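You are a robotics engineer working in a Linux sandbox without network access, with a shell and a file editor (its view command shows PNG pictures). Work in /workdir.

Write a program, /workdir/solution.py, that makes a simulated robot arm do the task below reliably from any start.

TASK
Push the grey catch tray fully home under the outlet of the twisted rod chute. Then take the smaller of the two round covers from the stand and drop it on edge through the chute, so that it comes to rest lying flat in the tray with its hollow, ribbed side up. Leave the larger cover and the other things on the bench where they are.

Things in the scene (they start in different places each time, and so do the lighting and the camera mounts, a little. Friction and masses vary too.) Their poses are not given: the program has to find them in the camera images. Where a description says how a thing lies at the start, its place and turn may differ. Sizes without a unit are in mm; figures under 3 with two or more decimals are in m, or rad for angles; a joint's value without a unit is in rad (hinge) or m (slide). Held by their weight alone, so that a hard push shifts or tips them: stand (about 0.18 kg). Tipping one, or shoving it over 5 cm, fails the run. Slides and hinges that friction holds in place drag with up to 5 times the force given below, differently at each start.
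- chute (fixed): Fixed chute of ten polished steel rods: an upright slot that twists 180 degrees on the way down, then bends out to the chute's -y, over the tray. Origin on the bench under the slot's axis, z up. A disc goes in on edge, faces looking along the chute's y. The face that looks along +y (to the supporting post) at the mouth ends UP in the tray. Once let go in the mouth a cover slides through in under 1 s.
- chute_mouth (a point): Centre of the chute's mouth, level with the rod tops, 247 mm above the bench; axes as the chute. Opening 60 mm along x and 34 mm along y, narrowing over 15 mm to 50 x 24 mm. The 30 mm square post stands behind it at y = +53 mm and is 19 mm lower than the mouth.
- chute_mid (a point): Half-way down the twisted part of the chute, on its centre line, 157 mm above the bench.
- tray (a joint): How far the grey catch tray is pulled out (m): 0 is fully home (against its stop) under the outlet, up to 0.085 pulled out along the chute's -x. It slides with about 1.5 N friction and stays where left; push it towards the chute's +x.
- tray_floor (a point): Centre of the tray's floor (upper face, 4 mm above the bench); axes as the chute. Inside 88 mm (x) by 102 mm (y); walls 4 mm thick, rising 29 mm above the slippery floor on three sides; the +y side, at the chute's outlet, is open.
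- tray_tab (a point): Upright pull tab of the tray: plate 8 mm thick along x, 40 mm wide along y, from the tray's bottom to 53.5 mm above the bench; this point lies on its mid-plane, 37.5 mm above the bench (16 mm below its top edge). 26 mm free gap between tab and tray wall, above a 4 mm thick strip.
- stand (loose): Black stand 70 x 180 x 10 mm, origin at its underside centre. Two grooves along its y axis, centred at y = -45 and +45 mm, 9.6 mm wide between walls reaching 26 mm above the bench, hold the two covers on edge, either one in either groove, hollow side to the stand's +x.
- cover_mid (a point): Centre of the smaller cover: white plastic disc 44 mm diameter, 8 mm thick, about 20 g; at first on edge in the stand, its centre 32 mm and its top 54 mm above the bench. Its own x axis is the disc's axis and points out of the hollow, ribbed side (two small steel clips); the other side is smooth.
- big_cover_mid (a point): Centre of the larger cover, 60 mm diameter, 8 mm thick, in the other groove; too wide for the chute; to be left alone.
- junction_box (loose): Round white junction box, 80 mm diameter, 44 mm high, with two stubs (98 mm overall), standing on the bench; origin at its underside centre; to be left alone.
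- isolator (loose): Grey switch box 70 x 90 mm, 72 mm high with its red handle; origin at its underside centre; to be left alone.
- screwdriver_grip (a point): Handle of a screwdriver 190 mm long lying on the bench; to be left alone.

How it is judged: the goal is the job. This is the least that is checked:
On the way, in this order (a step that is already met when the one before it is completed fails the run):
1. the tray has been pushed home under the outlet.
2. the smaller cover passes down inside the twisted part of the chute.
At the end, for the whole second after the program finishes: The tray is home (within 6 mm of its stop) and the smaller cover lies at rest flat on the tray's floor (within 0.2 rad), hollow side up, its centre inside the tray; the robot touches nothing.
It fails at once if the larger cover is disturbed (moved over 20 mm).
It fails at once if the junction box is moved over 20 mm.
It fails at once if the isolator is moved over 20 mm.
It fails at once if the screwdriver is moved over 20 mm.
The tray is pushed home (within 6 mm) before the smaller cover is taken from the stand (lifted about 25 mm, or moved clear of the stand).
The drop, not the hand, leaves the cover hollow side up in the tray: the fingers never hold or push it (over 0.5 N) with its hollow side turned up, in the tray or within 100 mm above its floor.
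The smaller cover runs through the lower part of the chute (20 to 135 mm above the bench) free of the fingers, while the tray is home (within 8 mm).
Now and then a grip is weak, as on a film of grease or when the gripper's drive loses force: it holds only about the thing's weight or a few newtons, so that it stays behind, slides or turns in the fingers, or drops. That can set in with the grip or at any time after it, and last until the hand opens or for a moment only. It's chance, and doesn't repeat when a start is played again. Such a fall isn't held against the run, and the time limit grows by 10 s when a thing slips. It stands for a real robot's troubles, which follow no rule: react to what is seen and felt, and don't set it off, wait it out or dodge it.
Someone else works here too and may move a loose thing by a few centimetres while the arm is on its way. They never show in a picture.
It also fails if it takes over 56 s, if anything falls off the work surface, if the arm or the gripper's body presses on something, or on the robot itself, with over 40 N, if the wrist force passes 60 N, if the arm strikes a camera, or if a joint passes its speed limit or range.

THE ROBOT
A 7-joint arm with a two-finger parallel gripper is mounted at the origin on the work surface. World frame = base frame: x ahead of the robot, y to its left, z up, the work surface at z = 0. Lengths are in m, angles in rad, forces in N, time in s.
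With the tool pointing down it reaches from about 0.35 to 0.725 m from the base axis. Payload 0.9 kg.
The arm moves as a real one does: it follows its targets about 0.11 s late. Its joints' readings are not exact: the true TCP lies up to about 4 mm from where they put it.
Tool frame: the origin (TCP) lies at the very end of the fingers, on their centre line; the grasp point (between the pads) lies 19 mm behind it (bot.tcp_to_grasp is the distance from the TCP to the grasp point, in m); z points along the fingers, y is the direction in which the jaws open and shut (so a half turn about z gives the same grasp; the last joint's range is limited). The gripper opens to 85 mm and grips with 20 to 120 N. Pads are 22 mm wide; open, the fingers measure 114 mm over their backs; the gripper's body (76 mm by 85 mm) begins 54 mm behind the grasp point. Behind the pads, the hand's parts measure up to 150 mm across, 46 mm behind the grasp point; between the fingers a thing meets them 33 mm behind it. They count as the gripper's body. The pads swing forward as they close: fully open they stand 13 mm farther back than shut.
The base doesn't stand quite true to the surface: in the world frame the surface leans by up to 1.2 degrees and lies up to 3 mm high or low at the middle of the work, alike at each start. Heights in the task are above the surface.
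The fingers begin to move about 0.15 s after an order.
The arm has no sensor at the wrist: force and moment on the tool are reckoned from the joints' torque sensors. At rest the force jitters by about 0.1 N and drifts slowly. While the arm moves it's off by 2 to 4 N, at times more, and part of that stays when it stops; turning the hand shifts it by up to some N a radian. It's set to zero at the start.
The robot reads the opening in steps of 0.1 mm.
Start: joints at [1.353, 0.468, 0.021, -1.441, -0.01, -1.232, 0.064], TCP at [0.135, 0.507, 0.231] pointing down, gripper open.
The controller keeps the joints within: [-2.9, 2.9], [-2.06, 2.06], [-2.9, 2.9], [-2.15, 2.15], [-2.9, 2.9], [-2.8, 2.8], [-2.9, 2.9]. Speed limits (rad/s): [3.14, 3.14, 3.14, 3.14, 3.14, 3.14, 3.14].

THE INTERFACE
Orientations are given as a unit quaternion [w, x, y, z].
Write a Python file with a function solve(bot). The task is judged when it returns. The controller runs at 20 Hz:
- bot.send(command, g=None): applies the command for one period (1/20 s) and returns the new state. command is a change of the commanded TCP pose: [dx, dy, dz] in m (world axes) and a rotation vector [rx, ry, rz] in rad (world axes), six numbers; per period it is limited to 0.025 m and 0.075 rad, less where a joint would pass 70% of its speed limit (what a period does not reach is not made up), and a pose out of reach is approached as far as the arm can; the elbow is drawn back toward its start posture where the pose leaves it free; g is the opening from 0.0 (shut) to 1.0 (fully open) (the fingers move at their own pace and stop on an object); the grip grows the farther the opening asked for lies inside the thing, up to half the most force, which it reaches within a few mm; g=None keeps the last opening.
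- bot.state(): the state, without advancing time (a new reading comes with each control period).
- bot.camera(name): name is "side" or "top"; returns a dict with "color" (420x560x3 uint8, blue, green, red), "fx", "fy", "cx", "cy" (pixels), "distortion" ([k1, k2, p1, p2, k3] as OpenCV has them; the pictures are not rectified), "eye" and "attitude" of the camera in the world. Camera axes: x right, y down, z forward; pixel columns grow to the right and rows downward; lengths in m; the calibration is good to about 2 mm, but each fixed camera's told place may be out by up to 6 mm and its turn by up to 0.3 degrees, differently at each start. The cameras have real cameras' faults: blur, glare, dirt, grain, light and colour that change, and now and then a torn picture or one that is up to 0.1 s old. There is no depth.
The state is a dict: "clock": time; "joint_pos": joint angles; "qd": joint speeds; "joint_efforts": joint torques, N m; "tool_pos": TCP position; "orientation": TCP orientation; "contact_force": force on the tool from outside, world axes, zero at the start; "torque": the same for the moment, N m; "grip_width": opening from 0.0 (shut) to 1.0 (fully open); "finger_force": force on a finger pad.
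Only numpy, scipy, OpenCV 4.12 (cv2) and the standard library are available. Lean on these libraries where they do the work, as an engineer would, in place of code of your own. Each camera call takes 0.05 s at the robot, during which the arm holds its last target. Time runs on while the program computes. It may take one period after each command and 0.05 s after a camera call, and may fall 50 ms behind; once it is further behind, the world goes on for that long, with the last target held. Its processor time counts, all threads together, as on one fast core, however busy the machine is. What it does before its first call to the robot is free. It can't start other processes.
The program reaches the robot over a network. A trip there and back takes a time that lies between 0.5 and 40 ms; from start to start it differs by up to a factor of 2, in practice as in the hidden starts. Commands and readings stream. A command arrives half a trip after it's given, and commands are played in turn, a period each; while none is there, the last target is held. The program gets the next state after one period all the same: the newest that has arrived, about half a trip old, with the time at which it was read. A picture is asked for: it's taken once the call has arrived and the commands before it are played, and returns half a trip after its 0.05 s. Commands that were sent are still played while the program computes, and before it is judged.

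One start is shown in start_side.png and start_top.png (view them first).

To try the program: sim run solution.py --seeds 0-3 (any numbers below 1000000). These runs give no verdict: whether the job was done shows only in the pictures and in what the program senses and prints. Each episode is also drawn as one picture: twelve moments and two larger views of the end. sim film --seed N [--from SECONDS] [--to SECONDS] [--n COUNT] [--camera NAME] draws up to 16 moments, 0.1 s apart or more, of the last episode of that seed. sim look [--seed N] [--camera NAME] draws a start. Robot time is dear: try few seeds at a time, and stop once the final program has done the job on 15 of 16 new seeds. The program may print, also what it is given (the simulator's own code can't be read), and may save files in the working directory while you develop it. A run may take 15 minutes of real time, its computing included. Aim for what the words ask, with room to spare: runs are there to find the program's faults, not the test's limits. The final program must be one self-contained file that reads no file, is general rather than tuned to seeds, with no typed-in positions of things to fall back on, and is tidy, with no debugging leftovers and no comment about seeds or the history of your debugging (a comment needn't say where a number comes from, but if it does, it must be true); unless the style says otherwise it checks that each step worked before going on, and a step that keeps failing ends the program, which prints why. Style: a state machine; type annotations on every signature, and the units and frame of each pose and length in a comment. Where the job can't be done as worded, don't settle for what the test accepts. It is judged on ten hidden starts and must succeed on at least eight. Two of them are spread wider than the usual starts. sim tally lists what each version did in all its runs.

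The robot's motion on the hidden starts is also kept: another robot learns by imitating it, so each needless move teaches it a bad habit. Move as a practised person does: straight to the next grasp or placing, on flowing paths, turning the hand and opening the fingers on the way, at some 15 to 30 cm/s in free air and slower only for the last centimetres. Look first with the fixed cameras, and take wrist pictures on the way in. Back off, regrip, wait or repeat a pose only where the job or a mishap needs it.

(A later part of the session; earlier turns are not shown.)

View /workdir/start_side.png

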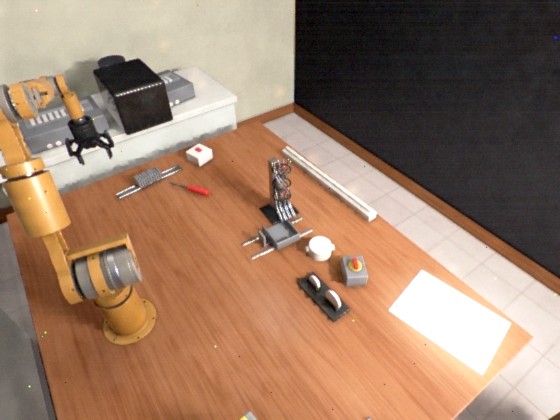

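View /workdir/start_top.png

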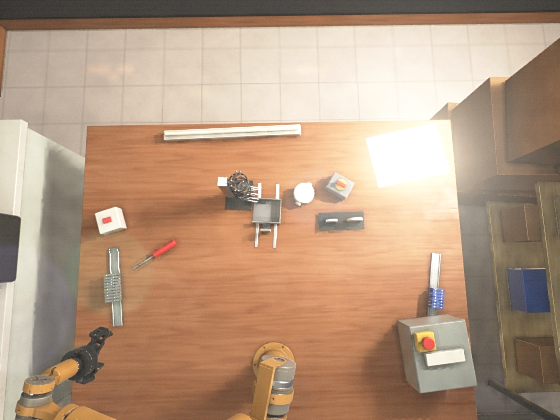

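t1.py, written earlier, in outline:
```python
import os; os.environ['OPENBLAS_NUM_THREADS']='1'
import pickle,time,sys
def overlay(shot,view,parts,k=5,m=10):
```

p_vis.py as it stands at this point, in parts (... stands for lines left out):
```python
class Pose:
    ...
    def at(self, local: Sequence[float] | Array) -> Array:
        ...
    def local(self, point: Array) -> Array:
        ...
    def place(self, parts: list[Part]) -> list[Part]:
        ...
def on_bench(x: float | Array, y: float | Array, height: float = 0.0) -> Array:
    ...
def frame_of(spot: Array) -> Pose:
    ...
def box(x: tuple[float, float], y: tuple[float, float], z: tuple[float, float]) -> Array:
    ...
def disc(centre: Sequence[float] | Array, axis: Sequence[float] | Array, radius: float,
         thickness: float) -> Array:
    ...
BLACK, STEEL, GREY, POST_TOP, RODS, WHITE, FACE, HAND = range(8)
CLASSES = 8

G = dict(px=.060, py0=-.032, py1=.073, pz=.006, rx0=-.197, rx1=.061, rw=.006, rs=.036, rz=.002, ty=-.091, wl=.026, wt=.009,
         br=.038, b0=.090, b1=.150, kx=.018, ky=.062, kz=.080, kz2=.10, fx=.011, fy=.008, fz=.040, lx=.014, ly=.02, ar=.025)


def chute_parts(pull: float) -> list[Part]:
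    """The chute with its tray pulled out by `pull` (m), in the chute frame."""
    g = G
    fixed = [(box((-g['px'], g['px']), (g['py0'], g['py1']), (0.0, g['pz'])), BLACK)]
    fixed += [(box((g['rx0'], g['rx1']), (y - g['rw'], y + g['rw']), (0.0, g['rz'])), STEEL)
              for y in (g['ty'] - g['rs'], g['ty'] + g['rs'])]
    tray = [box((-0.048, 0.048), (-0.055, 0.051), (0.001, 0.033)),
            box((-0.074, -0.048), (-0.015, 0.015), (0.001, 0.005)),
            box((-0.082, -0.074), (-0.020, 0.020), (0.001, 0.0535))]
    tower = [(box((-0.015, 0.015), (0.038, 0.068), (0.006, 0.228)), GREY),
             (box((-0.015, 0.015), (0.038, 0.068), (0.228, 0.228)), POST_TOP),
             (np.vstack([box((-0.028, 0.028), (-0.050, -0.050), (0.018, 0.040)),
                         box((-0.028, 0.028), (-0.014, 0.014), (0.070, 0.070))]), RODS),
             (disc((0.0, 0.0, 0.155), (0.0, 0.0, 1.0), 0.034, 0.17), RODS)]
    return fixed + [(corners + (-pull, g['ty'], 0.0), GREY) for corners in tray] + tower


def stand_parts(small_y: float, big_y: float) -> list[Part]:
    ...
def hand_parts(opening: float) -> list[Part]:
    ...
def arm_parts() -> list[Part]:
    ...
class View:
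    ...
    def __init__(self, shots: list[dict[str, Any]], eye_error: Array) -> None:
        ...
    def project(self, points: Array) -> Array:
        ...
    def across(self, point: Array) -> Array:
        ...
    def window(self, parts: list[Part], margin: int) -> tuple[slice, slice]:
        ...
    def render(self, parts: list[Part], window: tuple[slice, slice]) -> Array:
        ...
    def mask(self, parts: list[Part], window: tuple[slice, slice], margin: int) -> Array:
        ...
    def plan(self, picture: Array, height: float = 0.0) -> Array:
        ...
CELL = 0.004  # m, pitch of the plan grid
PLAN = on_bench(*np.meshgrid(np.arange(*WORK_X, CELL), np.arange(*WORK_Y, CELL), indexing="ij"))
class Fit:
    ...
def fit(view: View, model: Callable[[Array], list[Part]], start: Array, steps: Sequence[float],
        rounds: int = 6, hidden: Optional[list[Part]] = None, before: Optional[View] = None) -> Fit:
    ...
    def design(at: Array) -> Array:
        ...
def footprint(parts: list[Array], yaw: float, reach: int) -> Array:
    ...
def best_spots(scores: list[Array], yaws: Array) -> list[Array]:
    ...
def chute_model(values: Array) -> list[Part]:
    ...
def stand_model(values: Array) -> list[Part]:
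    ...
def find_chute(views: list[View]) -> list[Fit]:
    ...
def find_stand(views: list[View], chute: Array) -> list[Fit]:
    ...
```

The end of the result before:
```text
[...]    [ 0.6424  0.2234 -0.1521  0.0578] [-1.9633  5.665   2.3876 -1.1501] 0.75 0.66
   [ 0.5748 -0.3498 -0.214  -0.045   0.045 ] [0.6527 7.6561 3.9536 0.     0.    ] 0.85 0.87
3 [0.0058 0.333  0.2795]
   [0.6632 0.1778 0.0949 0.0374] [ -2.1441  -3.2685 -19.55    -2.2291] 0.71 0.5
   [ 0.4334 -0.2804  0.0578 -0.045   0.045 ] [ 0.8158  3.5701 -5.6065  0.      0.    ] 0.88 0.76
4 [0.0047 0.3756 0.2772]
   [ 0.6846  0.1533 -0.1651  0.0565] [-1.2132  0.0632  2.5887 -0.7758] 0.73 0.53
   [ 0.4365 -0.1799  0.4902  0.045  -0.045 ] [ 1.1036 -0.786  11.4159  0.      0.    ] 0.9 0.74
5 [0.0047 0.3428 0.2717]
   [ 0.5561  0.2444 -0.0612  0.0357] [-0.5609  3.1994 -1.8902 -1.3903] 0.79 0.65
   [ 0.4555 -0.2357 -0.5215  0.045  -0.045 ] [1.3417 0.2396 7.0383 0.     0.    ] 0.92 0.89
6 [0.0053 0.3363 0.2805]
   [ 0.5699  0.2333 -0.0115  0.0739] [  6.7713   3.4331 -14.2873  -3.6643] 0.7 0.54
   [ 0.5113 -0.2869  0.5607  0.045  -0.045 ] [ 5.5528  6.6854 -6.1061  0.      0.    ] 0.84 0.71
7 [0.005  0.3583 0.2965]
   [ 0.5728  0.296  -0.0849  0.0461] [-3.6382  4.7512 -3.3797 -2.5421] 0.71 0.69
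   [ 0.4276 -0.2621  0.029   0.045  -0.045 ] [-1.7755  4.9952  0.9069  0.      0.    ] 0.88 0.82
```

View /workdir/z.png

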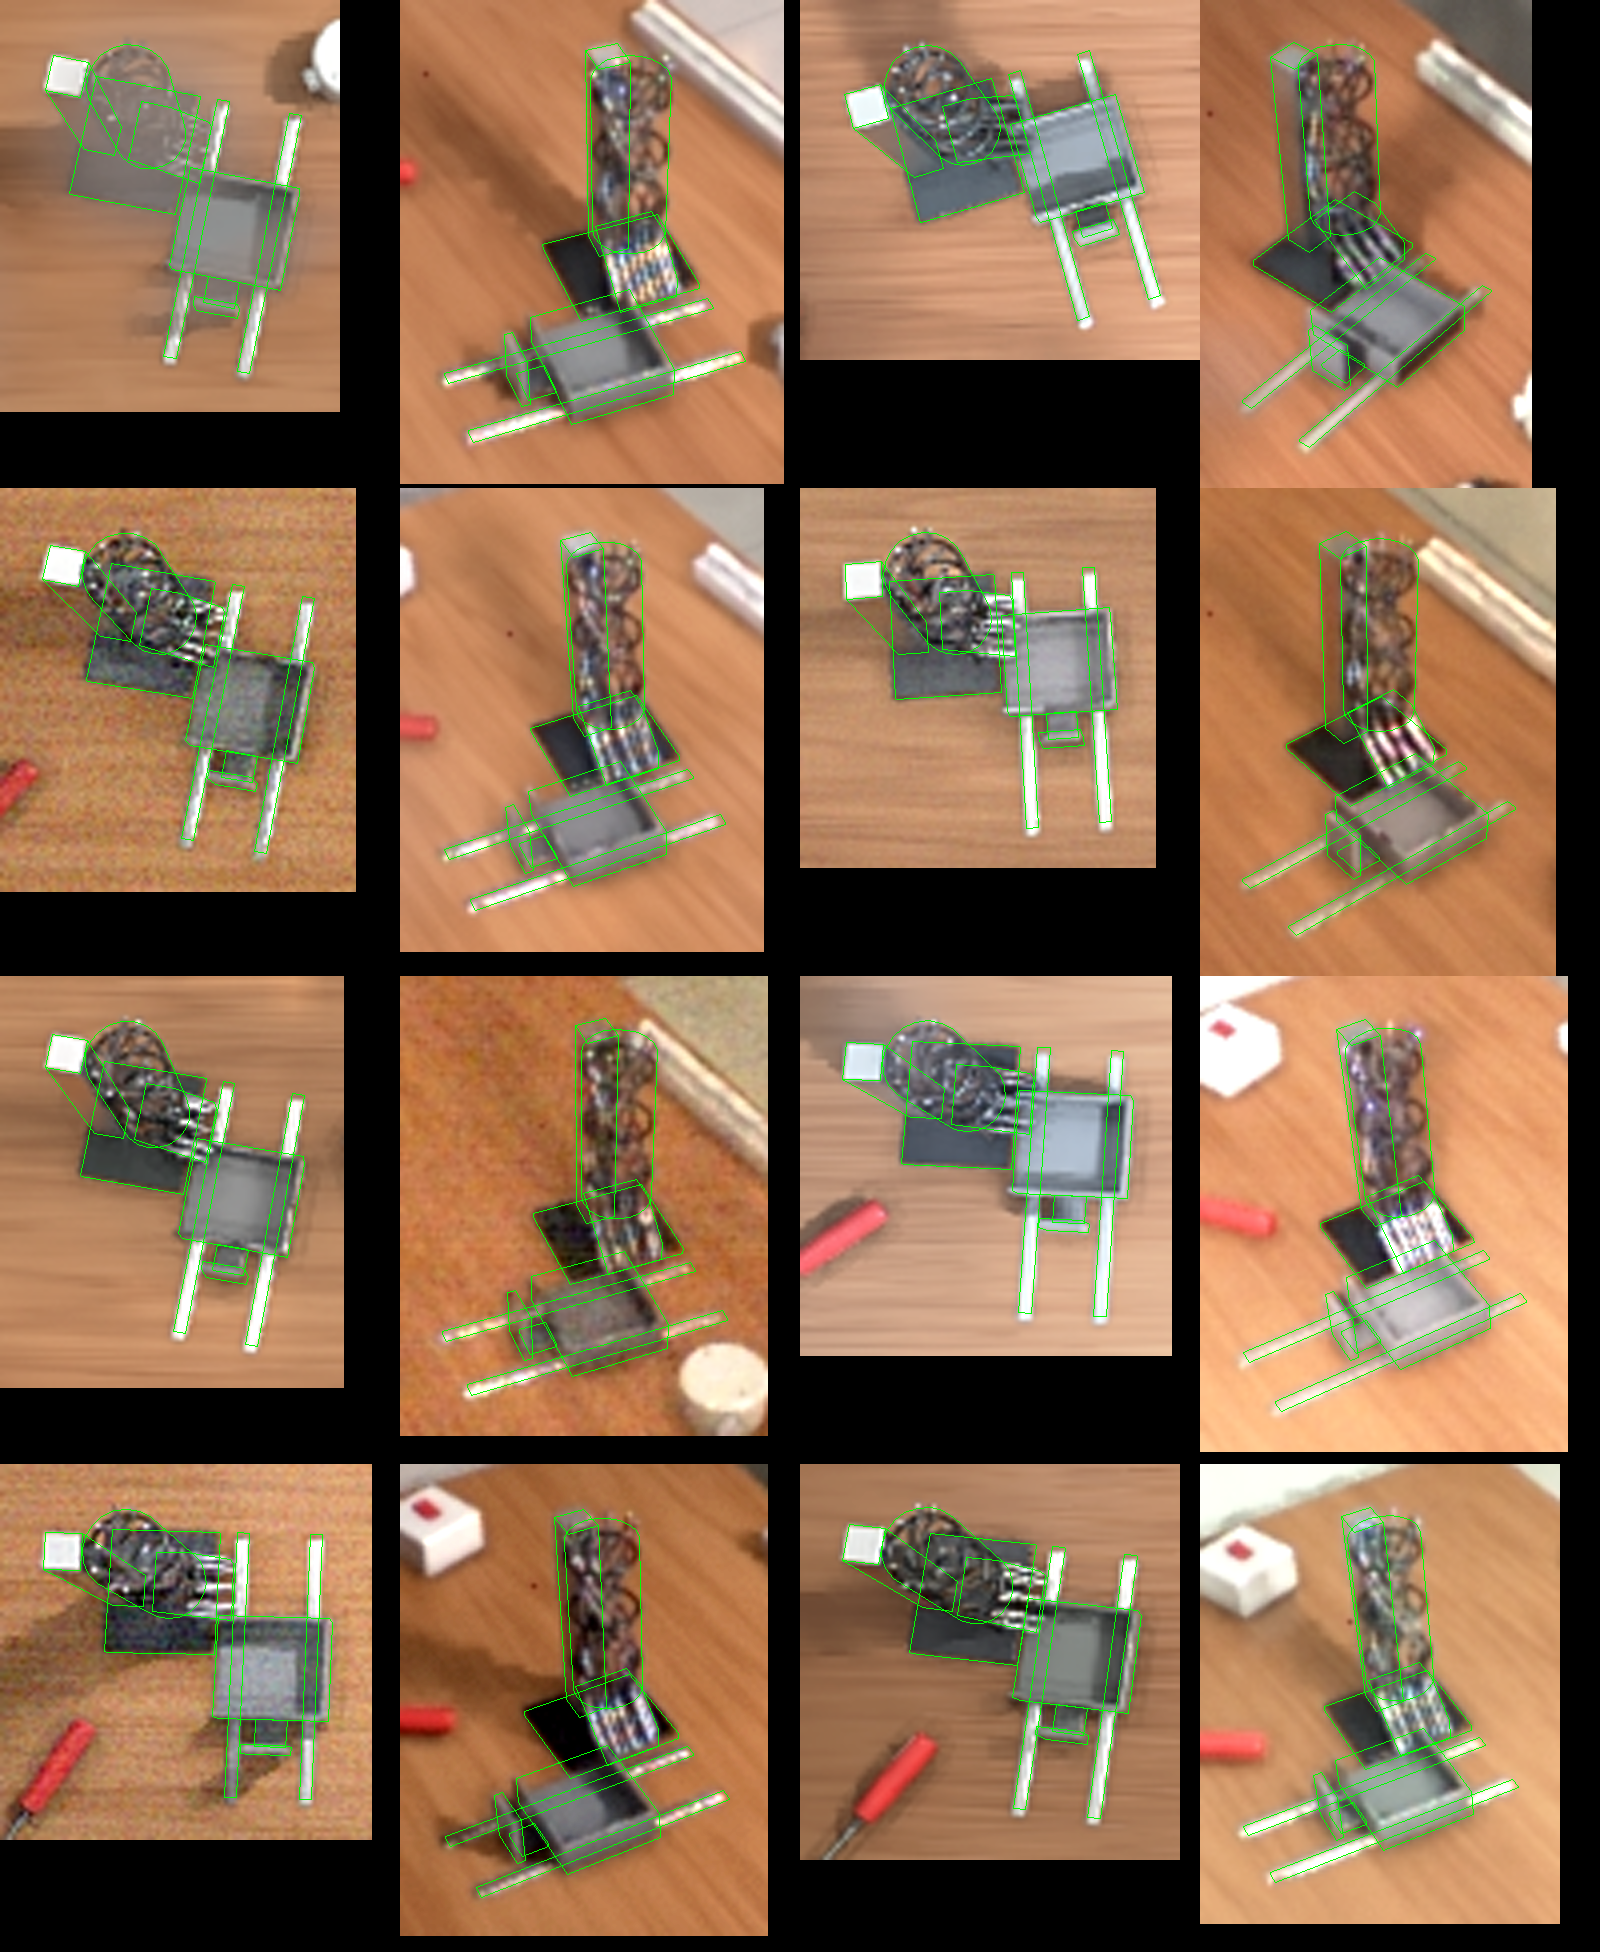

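```bash
cd /workdir; cat > t2.py <<'E'
from t1 import *
import glob
F=pickle.load(open('data/fits.pkl','rb'))
D=[pickle.load(open(f'data/s{i}.pkl','rb')) for i in range(8)]
items=[(View(D[i][n][:3],np.zeros(3)),F[i][0][k].copy()) for i in range(8) for k,n in enumerate(('top','side'))]
def tune(keys,items,model,steps,its=4):
  for it in range(its):
    res=[];base=dict(G);q=[]
    for v,p,*ex in items:
        G.update(base); m=lambda x:model(x,*ex)
        f=fit(v,m,p,steps,6); p[:]=f.values;q.append(f.quality)
        def mm(x): G.update(zip(keys,x)); return m(p)
        res.append(fit(v,mm,[base[k] for k in keys],[.0015]*len(keys),2).values)
    res=np.array(res);G.update(zip(keys,np.median(res,0))); print(np.mean(q).round(3),{k:round(G[k]*1000,1) for k in keys})
  return res
r=tune(['px','py0','py1','rx0','rx1','rw','rs','ty'],items,chute_model,(0.0015, 0.0015, 0.012, 0.002))
print(np.median(r[::2],0),np.median(r[1::2],0))
print(np.array([items[2*i+1][1]-items[2*i][1] for i in range(8)])*1000)
items=[];sh=[]
for f in sorted(glob.glob('data/touch_*')):
    log,pics=pickle.load(open(f,'rb'))
    for p in pics[1:]:
        v=View(p[2][:1],np.zeros(3)); s=p[0]; items.append((v,np.zeros(2),Pose(s['tool_pos'],Rotation.from_quat(np.roll(s['orientation'],-1))),v.across(s['tool_pos'])));sh.append(p[2][0])
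hm=lambda x,T,A:Pose(T.p+x@A,T.r).place(hand_parts(0)+[(disc((0,0,-.19),(0,0,1.),G['ar'],.08),RODS)])
tune(['br','b0','b1','kx','ky','kz','fz','lx','ly','ar','fy'],items,hm,(.0015,.0015),8)
for v,p,T,A in items: print((p@A*1000).round(1))
sheet([overlay(s,v,hm(p,T,A),6) for s,(v,p,T,A) in zip(sh,items)],5)
E
python3 t2.py
```

View /workdir/z.png

```text
0.67 {'px': np.float64(58.5), 'py0': np.float64(-28.9), 'py1': np.float64(75.1), 'rx0': np.float64(-203.2), 'rx1': np.float64(55.6), 'rw': np.float64(6.7), 'rs': np.float64(36.0), 'ty': np.float64(-91.2)}
0.68 {'px': np.float64(58.5), 'py0': np.float64(-27.8), 'py1': np.float64(74.9), 'rx0': np.float64(-203.7), 'rx1': np.float64(55.1), 'rw': np.float64(7.0), 'rs': np.float64(35.9), 'ty': np.float64(-91.2)}
0.68 {'px': np.float64(58.5), 'py0': np.float64(-28.3), 'py1': np.float64(74.8), 'rx0': np.float64(-203.9), 'rx1': np.float64(55.2), 'rw': np.float64(7.0), 'rs': np.float64(35.9), 'ty': np.float64(-91.2)}
0.681 {'px': np.float64(58.6), 'py0': np.float64(-27.7), 'py1': np.float64(74.8), 'rx0': np.float64(-204.0), 'rx1': np.float64(55.1), 'rw': np.float64(7.0), 'rs': np.float64(36.0), 'ty': np.float64(-91.2)}
[ 0.0588 -0.029   0.0748 -0.2041  0.0554  0.0061  0.0359 -0.0913] [ 0.0578 -0.025   0.0745 -0.2035  0.0548  0.0085  0.036  -0.0912]
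[[ -9.9749  -4.1857  -0.4409  -1.1207]
 [  5.7999 -16.8794 -16.3383   0.8454]
 [ -1.1983   5.5144   5.6141   0.0006]
 [ -1.3893  -2.6299 -14.1473  -0.9164]
 [ -1.2161   0.3983   6.4664  -0.7433]
 [ -0.4406   3.3079   0.8359  -0.7496]
 [  7.3473   3.8377  -9.9709  -2.7091]
 [ -3.1342   4.825   -0.8347  -1.6678]]
0.454 {'br': np.float64(36.0), 'b0': np.float64(94.7), 'b1': np.float64(151.7), 'kx': np.float64(10.5), 'ky': np.float64(60.2), 'kz': np.float64(76.5), 'fz': np.float64(36.9), 'lx': np.float64(14.0), 'ly': np.float64(27.2), 'ar': np.float64(19.1), 'fy': np.float64(10.9)}
0.549 {'br': np.float64(36.2), 'b0': np.float64(99.4), 'b1': np.float64(144.9), 'kx': np.float64(8.3), 'ky': np.float64(58.8), 'kz': np.float64(72.1), 'fz': np.float64(35.4), 'lx': np.float64(15.9), 'ly': np.float64(30.7), 'ar': np.float64(17.8), 'fy': np.float64(14.2)}
0.579 {'br': np.float64(36.3), 'b0': np.float64(99.7), 'b1': np.float64(142.7), 'kx': np.float64(6.8), 'ky': np.float64(59.3), 'kz': np.float64(63.4), 'fz': np.float64(31.1), 'lx': np.float64(15.5), 'ly': np.float64(33.1), 'ar': np.float64(17.3), 'fy': np.float64(17.4)}
0.593 {'br': np.float64(36.5), 'b0': np.float64(98.4), 'b1': np.float64(141.2), 'kx': np.float64(6.5), 'ky': np.float64(61.9), 'kz': np.float64(56.2), 'fz': np.float64(26.7), 'lx': np.float64(14.8), 'ly': np.float64(32.4), 'ar': np.float64(17.5), 'fy': np.float64(17.0)}
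0.599 {'br': np.float64(36.5), 'b0': np.float64(97.5), 'b1': np.float64(140.0), 'kx': np.float64(6.3), 'ky': np.float64(61.9), 'kz': np.float64(53.5), 'fz': np.float64(23.5), 'lx': np.float64(14.7), 'ly': np.float64(31.8), 'ar': np.float64(17.6), 'fy': np.float64(17.0)}
0.599 {'br': np.float64(36.6), 'b0': np.float64(96.7), 'b1': np.float64(138.8), 'kx': np.float64(5.8), 'ky': np.float64(62.3), 'kz': np.float64(52.3), 'fz': np.float64(23.5), 'lx': np.float64(14.8), 'ly': np.float64(31.6), 'ar': np.float64(18.0), 'fy': np.float64(17.0)}
0.6 {'br': np.float64(36.4), 'b0': np.float64(95.9), 'b1': np.float64(138.2), 'kx': np.float64(5.5), 'ky': np.float64(62.2), 'kz': np.float64(50.5), 'fz': np.float64(23.3), 'lx': np.float64(14.9), 'ly': np.float64(32.6), 'ar': np.float64(18.3), 'fy': np.float64(17.9)}
0.601 {'br': np.float64(36.5), 'b0': np.float64(95.1), 'b1': np.float64(137.4), 'kx': np.float64(5.5), 'ky': np.float64(61.0), 'kz': np.float64(49.8), 'fz': np.float64(23.1), 'lx': np.float64(15.0), 'ly': np.float64(32.0), 'ar': np.float64(18.5), 'fy': np.float64(18.3)}
[-1.1 20.7 23.1]
[ 5.4 20.2 19.3]
[ 6.  17.6 12.1]
[13.7 15.4 12.4]
[ 6.  19.8 20.1]
[ 7.8 21.2 25.6]
[13.  19.6 20.4]
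[13.3 17.8 13.7]
[20.3 13.4 14.4]
[12.1 19.3 22.2]
[ 2.4 17.7 21.3]
[ 6.  17.3 17.2]
[ 6.5 14.6 10.6]
[12.1 10.5  9.8]
[ 6.4 14.3 15.8]
```

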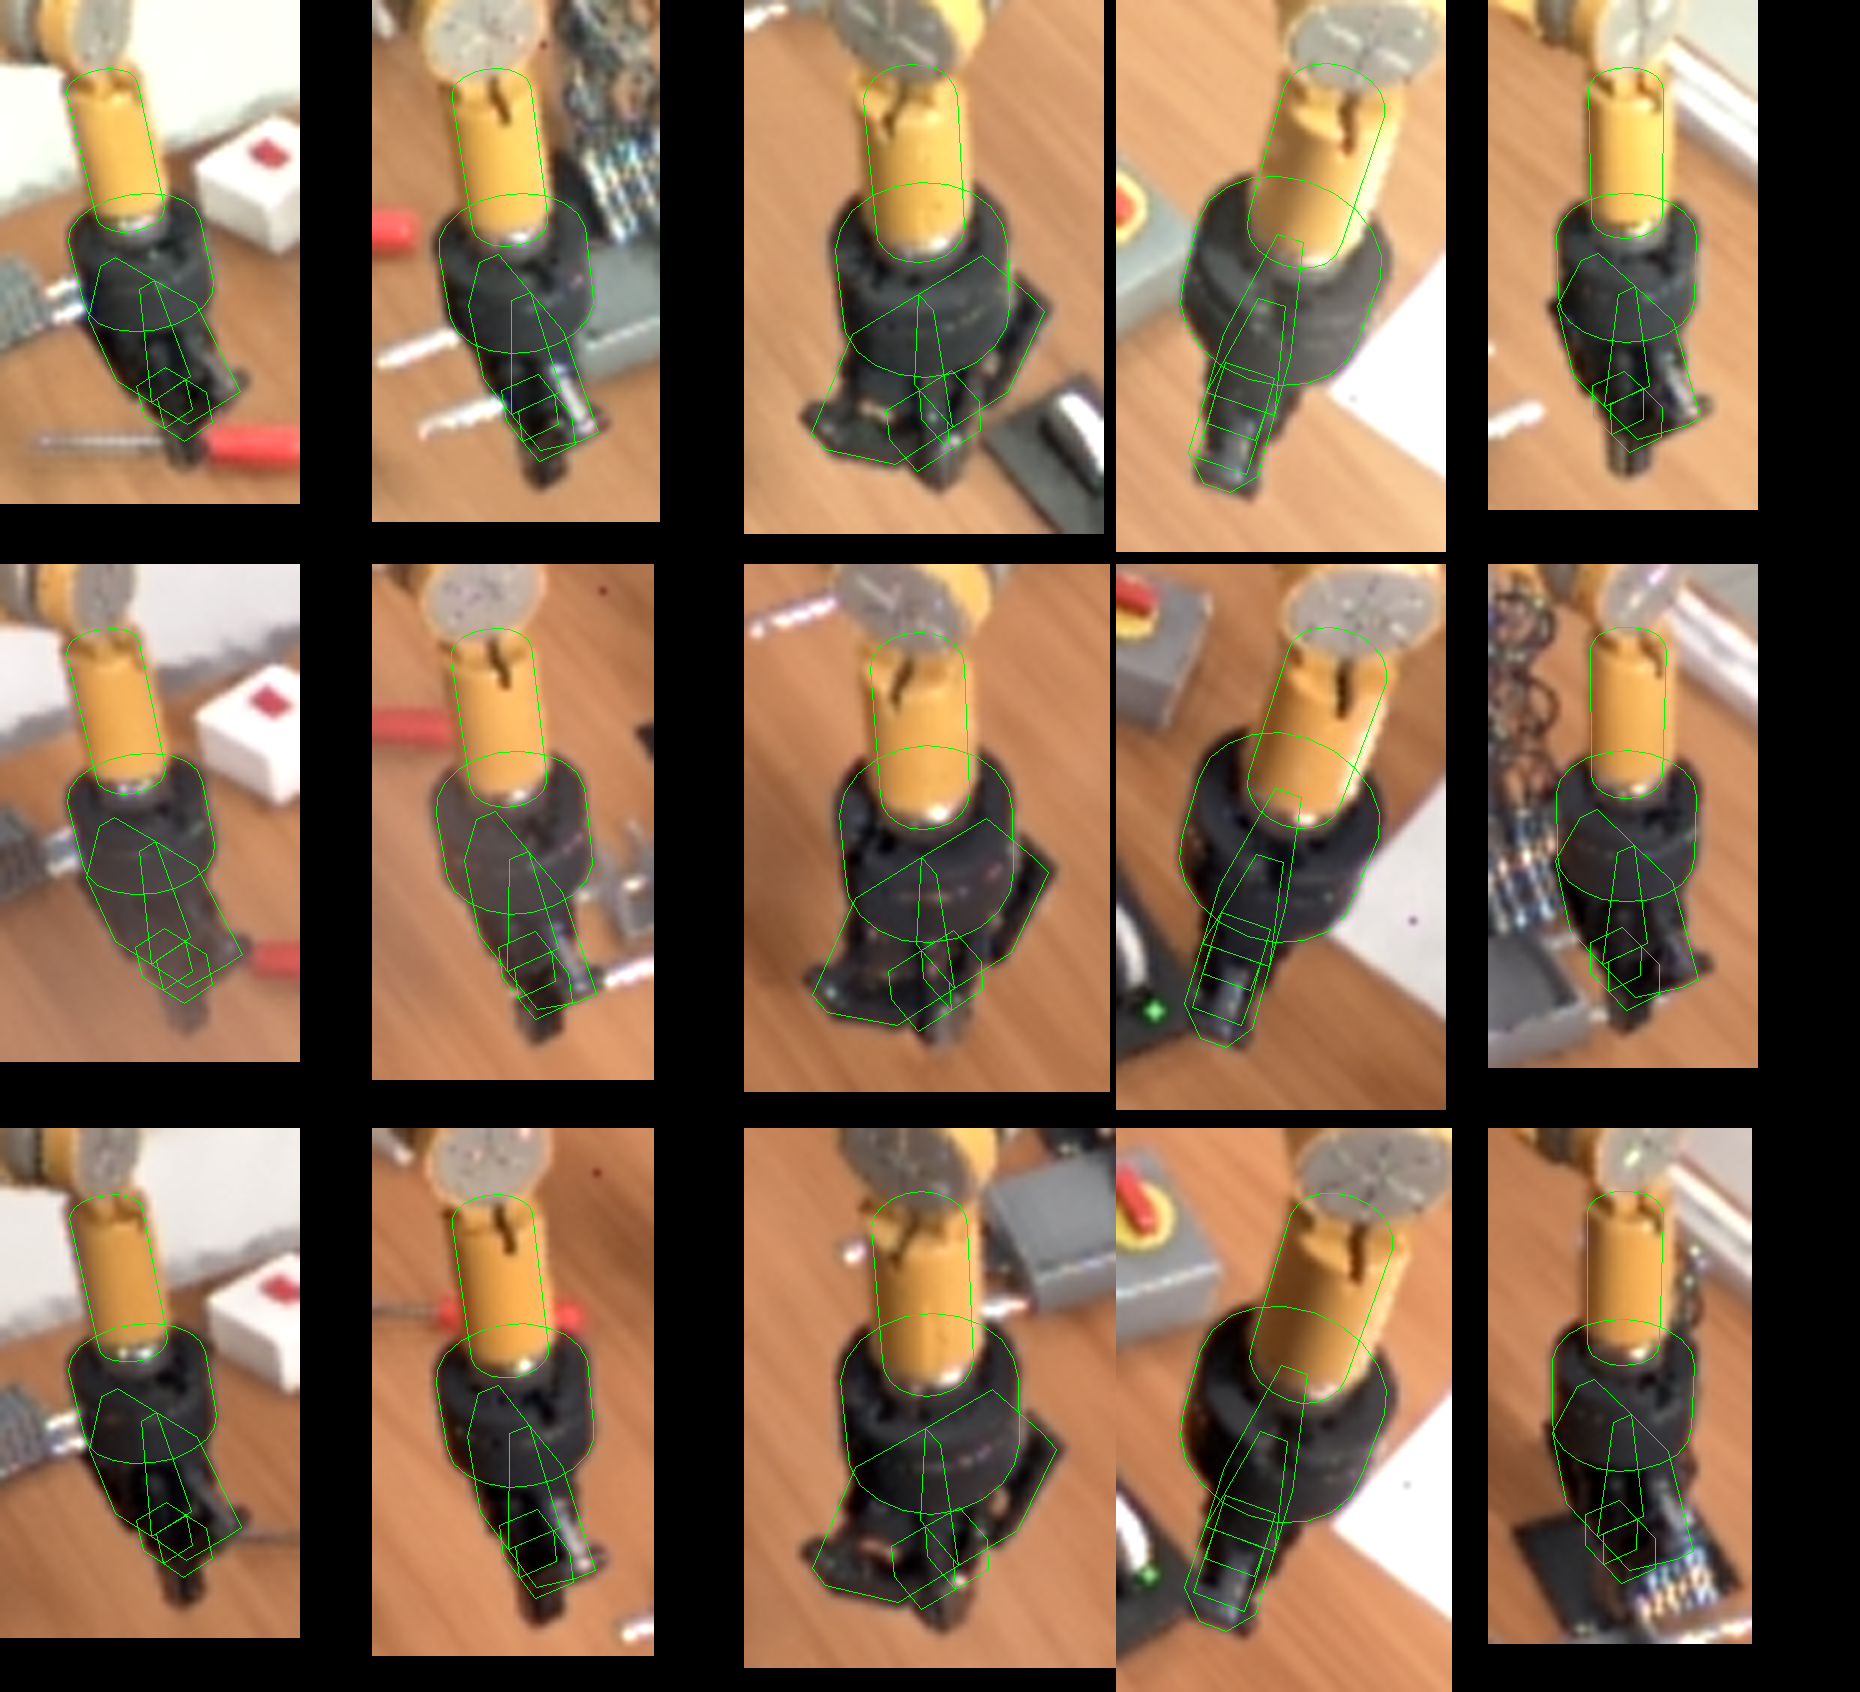

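```bash
cd /workdir; python3 - <<'E'
import re
s=open('p_vis.py').read()
a=s.index('G = dict');b=s.index('def chute_parts')
s=s[:a]+'''G = dict(px=.059, py0=-.029, py1=.075, pz=.006, rx0=-.204, rx1=.055, rw=.0065, rs=.036, rz=.002, ty=-.091,
         br=.037, b0=.115, b1=.163, kx=.008, ky=.065, kz=.075, kz2=.115, fx=.011, fy=.0075, fz=.040, lx=.014, ly=.02, ar=.021)


'''+s[b:]
open('p_vis.py','w').write(s)
E
cat > t3.py <<'E'
from t1 import *
import glob
items=[];sh=[]
for f in sorted(glob.glob('data/touch_*')):
    log,pics=pickle.load(open(f,'rb')); B=View(pics[0][2][:1],np.zeros(3))
    for p in pics[1:]:
        v=View(p[2][:1],np.zeros(3)); s=p[0]; items.append((v,np.zeros(2),Pose(s['tool_pos'],Rotation.from_quat(np.roll(s['orientation'],-1))),v.across(s['tool_pos']),B));sh.append(p[2][0])
hm=lambda x,T,A:Pose(T.p+x@A,T.r).place(hand_parts(0)+[(disc((0,0,-G['b1']-.03),(0,0,1.),G['ar'],.06),RODS)])
keys=['br','b0','b1','kx','ky','kz','fz','lx','ly','ar','kz2']
def score(): return np.mean([fit(v,lambda x:hm(x,T,A),p,(0,0),before=B).quality for v,p,T,A,B in items])
for it in range(7):
    for v,p,T,A,B in items: p[:]=fit(v,lambda x:hm(x,T,A),p,(.0015,.0015),6,before=B).values
    best=score()
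    for k in keys:
        for d in(.002,-.002) if it<4 else (.001,-.001):
            while True:
                G[k]+=d;s=score()
                if s>best+2e-4:best=s
                else: G[k]-=d;break
    print(round(best,3),{k:round(G[k]*1000,1) for k in keys})
for v,p,T,A,B in items: print((p@A*1000).round(1))
sheet([overlay(s,v,hm(p,T,A),6) for s,(v,p,T,A,B) in zip(sh,items)][:10],5)
E
python3 t3.py
```

View /workdir/z.png

```text
0.719 {'br': 35.0, 'b0': 111.0, 'b1': 171.0, 'kx': 6.0, 'ky': 65.0, 'kz': 71.0, 'fz': 36.0, 'lx': 16.0, 'ly': 20.0, 'ar': 21.0, 'kz2': 111.0}
0.723 {'br': 35.0, 'b0': 109.0, 'b1': 171.0, 'kx': 6.0, 'ky': 63.0, 'kz': 69.0, 'fz': 36.0, 'lx': 16.0, 'ly': 24.0, 'ar': 21.0, 'kz2': 111.0}
0.724 {'br': 35.0, 'b0': 109.0, 'b1': 171.0, 'kx': 6.0, 'ky': 63.0, 'kz': 69.0, 'fz': 36.0, 'lx': 16.0, 'ly': 26.0, 'ar': 21.0, 'kz2': 109.0}
0.723 {'br': 35.0, 'b0': 109.0, 'b1': 171.0, 'kx': 6.0, 'ky': 63.0, 'kz': 69.0, 'fz': 36.0, 'lx': 16.0, 'ly': 26.0, 'ar': 21.0, 'kz2': 109.0}
0.723 {'br': 35.0, 'b0': 109.0, 'b1': 171.0, 'kx': 6.0, 'ky': 63.0, 'kz': 69.0, 'fz': 36.0, 'lx': 16.0, 'ly': 26.0, 'ar': 21.0, 'kz2': 109.0}
0.723 {'br': 35.0, 'b0': 109.0, 'b1': 171.0, 'kx': 6.0, 'ky': 63.0, 'kz': 69.0, 'fz': 36.0, 'lx': 16.0, 'ly': 26.0, 'ar': 21.0, 'kz2': 109.0}
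0.723 {'br': 35.0, 'b0': 109.0, 'b1': 171.0, 'kx': 6.0, 'ky': 63.0, 'kz': 69.0, 'fz': 36.0, 'lx': 16.0, 'ly': 26.0, 'ar': 21.0, 'kz2': 109.0}
[-3.  12.3 13. ]
[ 1.9 12.3 11.3]
[ 1.4 10.   6.3]
[ 7.1 10.2  7.2]
[ 1.3 11.5 10.4]
[ 6.4 14.1 17.3]
[ 9.6 11.3 12.5]
[ 8.8 10.5  8.3]
[13.6  9.7  9.9]
[ 8.1 10.9 13.2]
[ 0.7 10.5 12.4]
[3.  8.4 8.4]
[2.5 6.9 4.8]
[5.8 5.5 4.8]
[2.7 7.  7.5]
```

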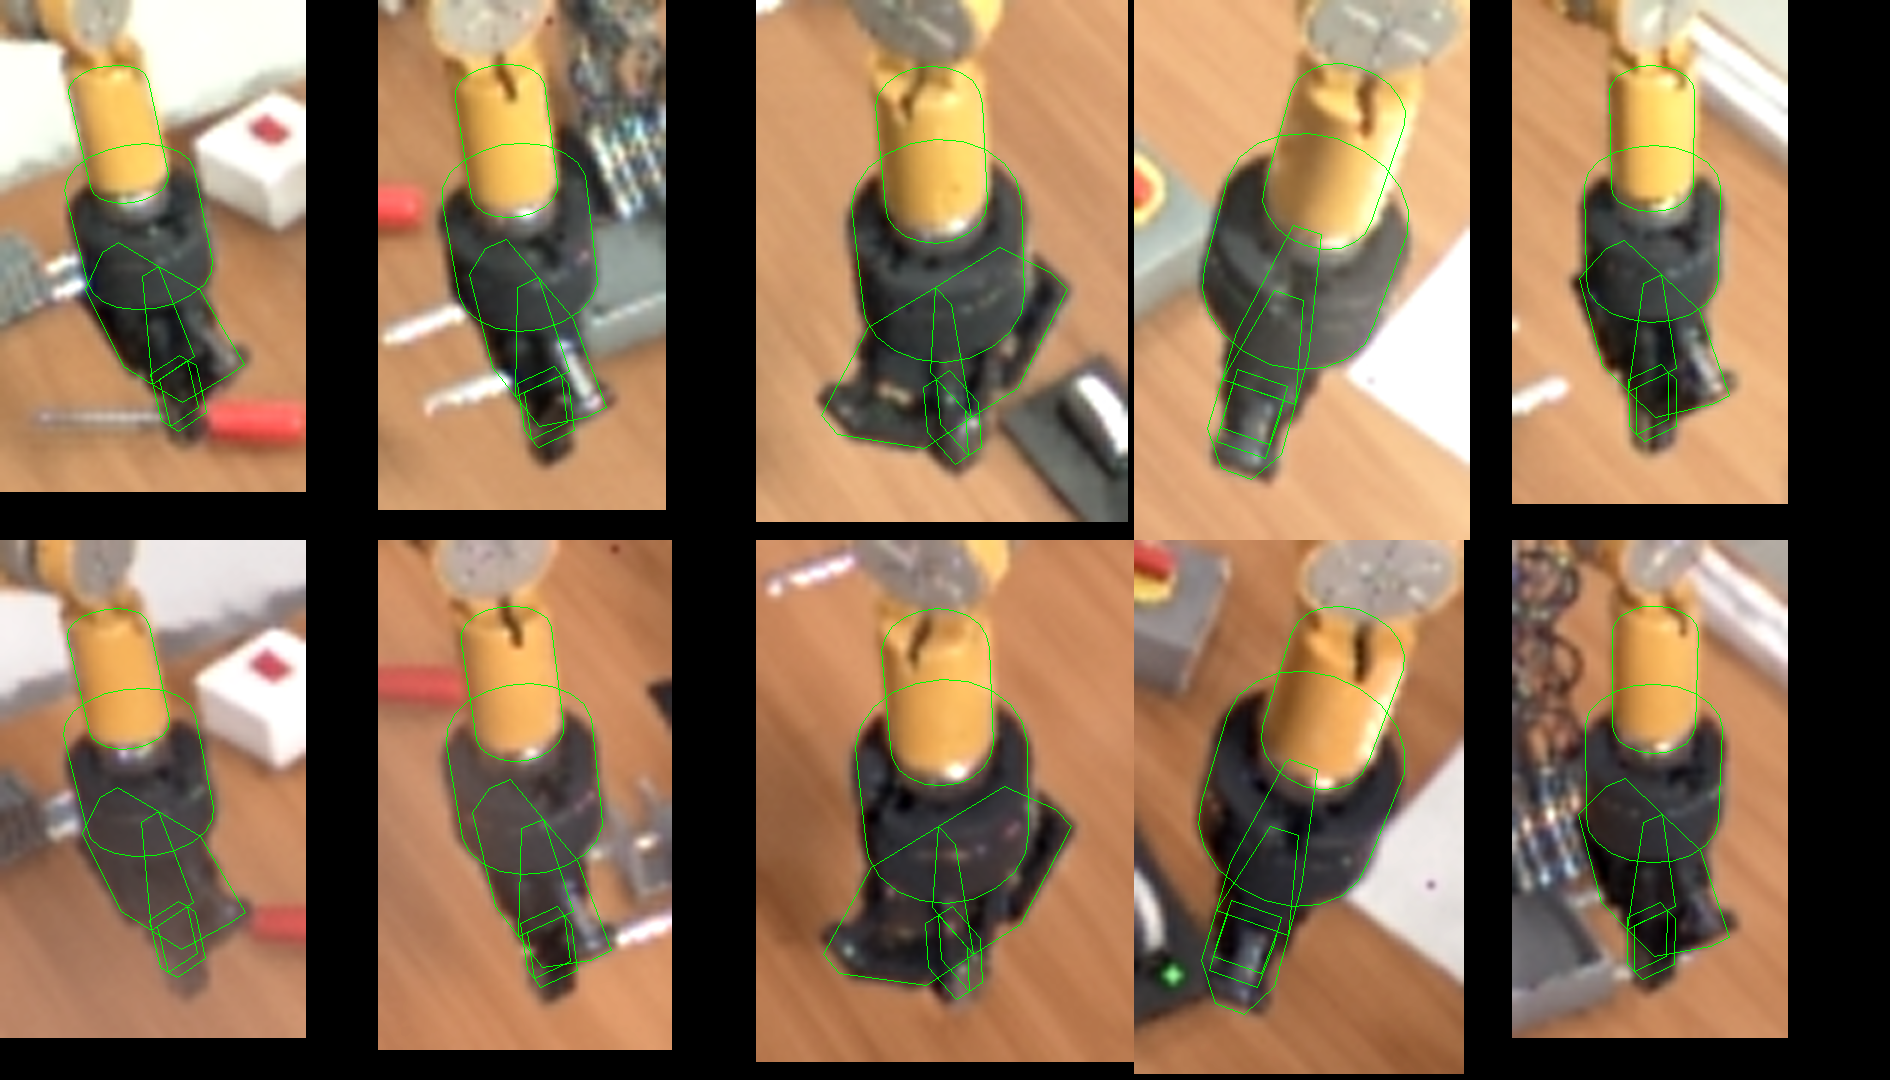

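```bash
cd /workdir; python3 - <<'E'
s=open('t3.py').read()
s=s.replace("-G['b1']-.03","-G['a0']-.03")
a=s.index("keys=[");b=s.index("for v,p,T,A,B in items: print")
s=s[:a]+'''G.update(a0=.18,b0=.12,b1=.17,kz=.083,fz=.045,kz2=.12)
keys=['br','b0','b1','a0','kx','ky','kz','fz','lx','ly','ar','kz2']
for j in range(0,15,5):
    X=[]
    for v,p,T,A,B in [items[j+k] for k in(0,1,2,4)]:
        f=fit(v,lambda x:hm(x,T,A),p,(.0015,.0015),10,before=B,hidden=T.place([(box((-.03,.03),(-.075,.075),(-.3,-.075)),0),(box((-.012,.012),(-.03,.03),(-.06,-.04)),0)]))
        X.append(f.values@A)
    print(np.array(X)*1000)
    for v,p,T,A,B in items[j:j+5]: p[:]=A@np.median(X,0)
def score(): return np.mean([fit(v,lambda x:hm(x,T,A),p,(0,0),before=B).quality for v,p,T,A,B in items])
for it in range(4):
    best=score()
    for k in keys:
        for d in(.002,-.002) if it<2 else (.001,-.001):
            while True:
                G[k]+=d;s=score()
                if s>best+2e-4:best=s
                else: G[k]-=d;break
    print(round(best,3),{k:round(G[k]*1000,1) for k in keys})
for v,p,T,A,B in items: p[:]=fit(v,lambda x:hm(x,T,A),p,(.0015,.0015),8,before=B).values
'''+s[b:]
open('t3.py','w').write(s)
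E
python3 t3.py
```

View /workdir/z.png

```text
[[-3.372   4.9748  4.5403]
 [-2.249   3.5478  2.2292]
 [-1.6874  5.9746  2.9215]
 [-1.062   5.7691  4.2062]]
[[ 2.4104  2.396   3.3575]
 [-0.0237  0.0051 -0.0039]
 [ 6.054   4.513   4.2657]
 [ 4.9198  2.8907  5.0648]]
[[-0.518   2.2586  2.4493]
 [-0.2056  0.4059  0.2824]
 [-1.8975  2.7808  1.0542]
 [-4.0362  0.9414 -1.5337]]
0.732 {'br': 35.0, 'b0': 126.0, 'b1': 174.0, 'a0': 188.0, 'kx': 6.0, 'ky': 61.0, 'kz': 83.0, 'fz': 45.0, 'lx': 14.0, 'ly': 24.0, 'ar': 21.0, 'kz2': 120.0}
0.733 {'br': 35.0, 'b0': 126.0, 'b1': 174.0, 'a0': 188.0, 'kx': 8.0, 'ky': 61.0, 'kz': 83.0, 'fz': 47.0, 'lx': 14.0, 'ly': 24.0, 'ar': 21.0, 'kz2': 116.0}
0.733 {'br': 35.0, 'b0': 126.0, 'b1': 174.0, 'a0': 188.0, 'kx': 8.0, 'ky': 61.0, 'kz': 83.0, 'fz': 47.0, 'lx': 14.0, 'ly': 24.0, 'ar': 21.0, 'kz2': 116.0}
0.733 {'br': 35.0, 'b0': 126.0, 'b1': 174.0, 'a0': 188.0, 'kx': 8.0, 'ky': 61.0, 'kz': 83.0, 'fz': 47.0, 'lx': 14.0, 'ly': 24.0, 'ar': 21.0, 'kz2': 116.0}
[-4.8  5.4  4.6]
[-1.3  5.1  3.9]
[-1.6  4.4  2. ]
[0.6 6.2 2.3]
[-2.6  5.7  3.2]
[4.  5.9 7.7]
[6.3 4.4 5.8]
[5.6 4.6 4.2]
[7.1 5.7 5.4]
[4.  5.  6.2]
[-1.4  3.   3.1]
[-0.1  1.3  1.1]
[-0.7  0.9  0.3]
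[-0.5  1.5  0.2]
[-1.5  1.2  0.2]
```

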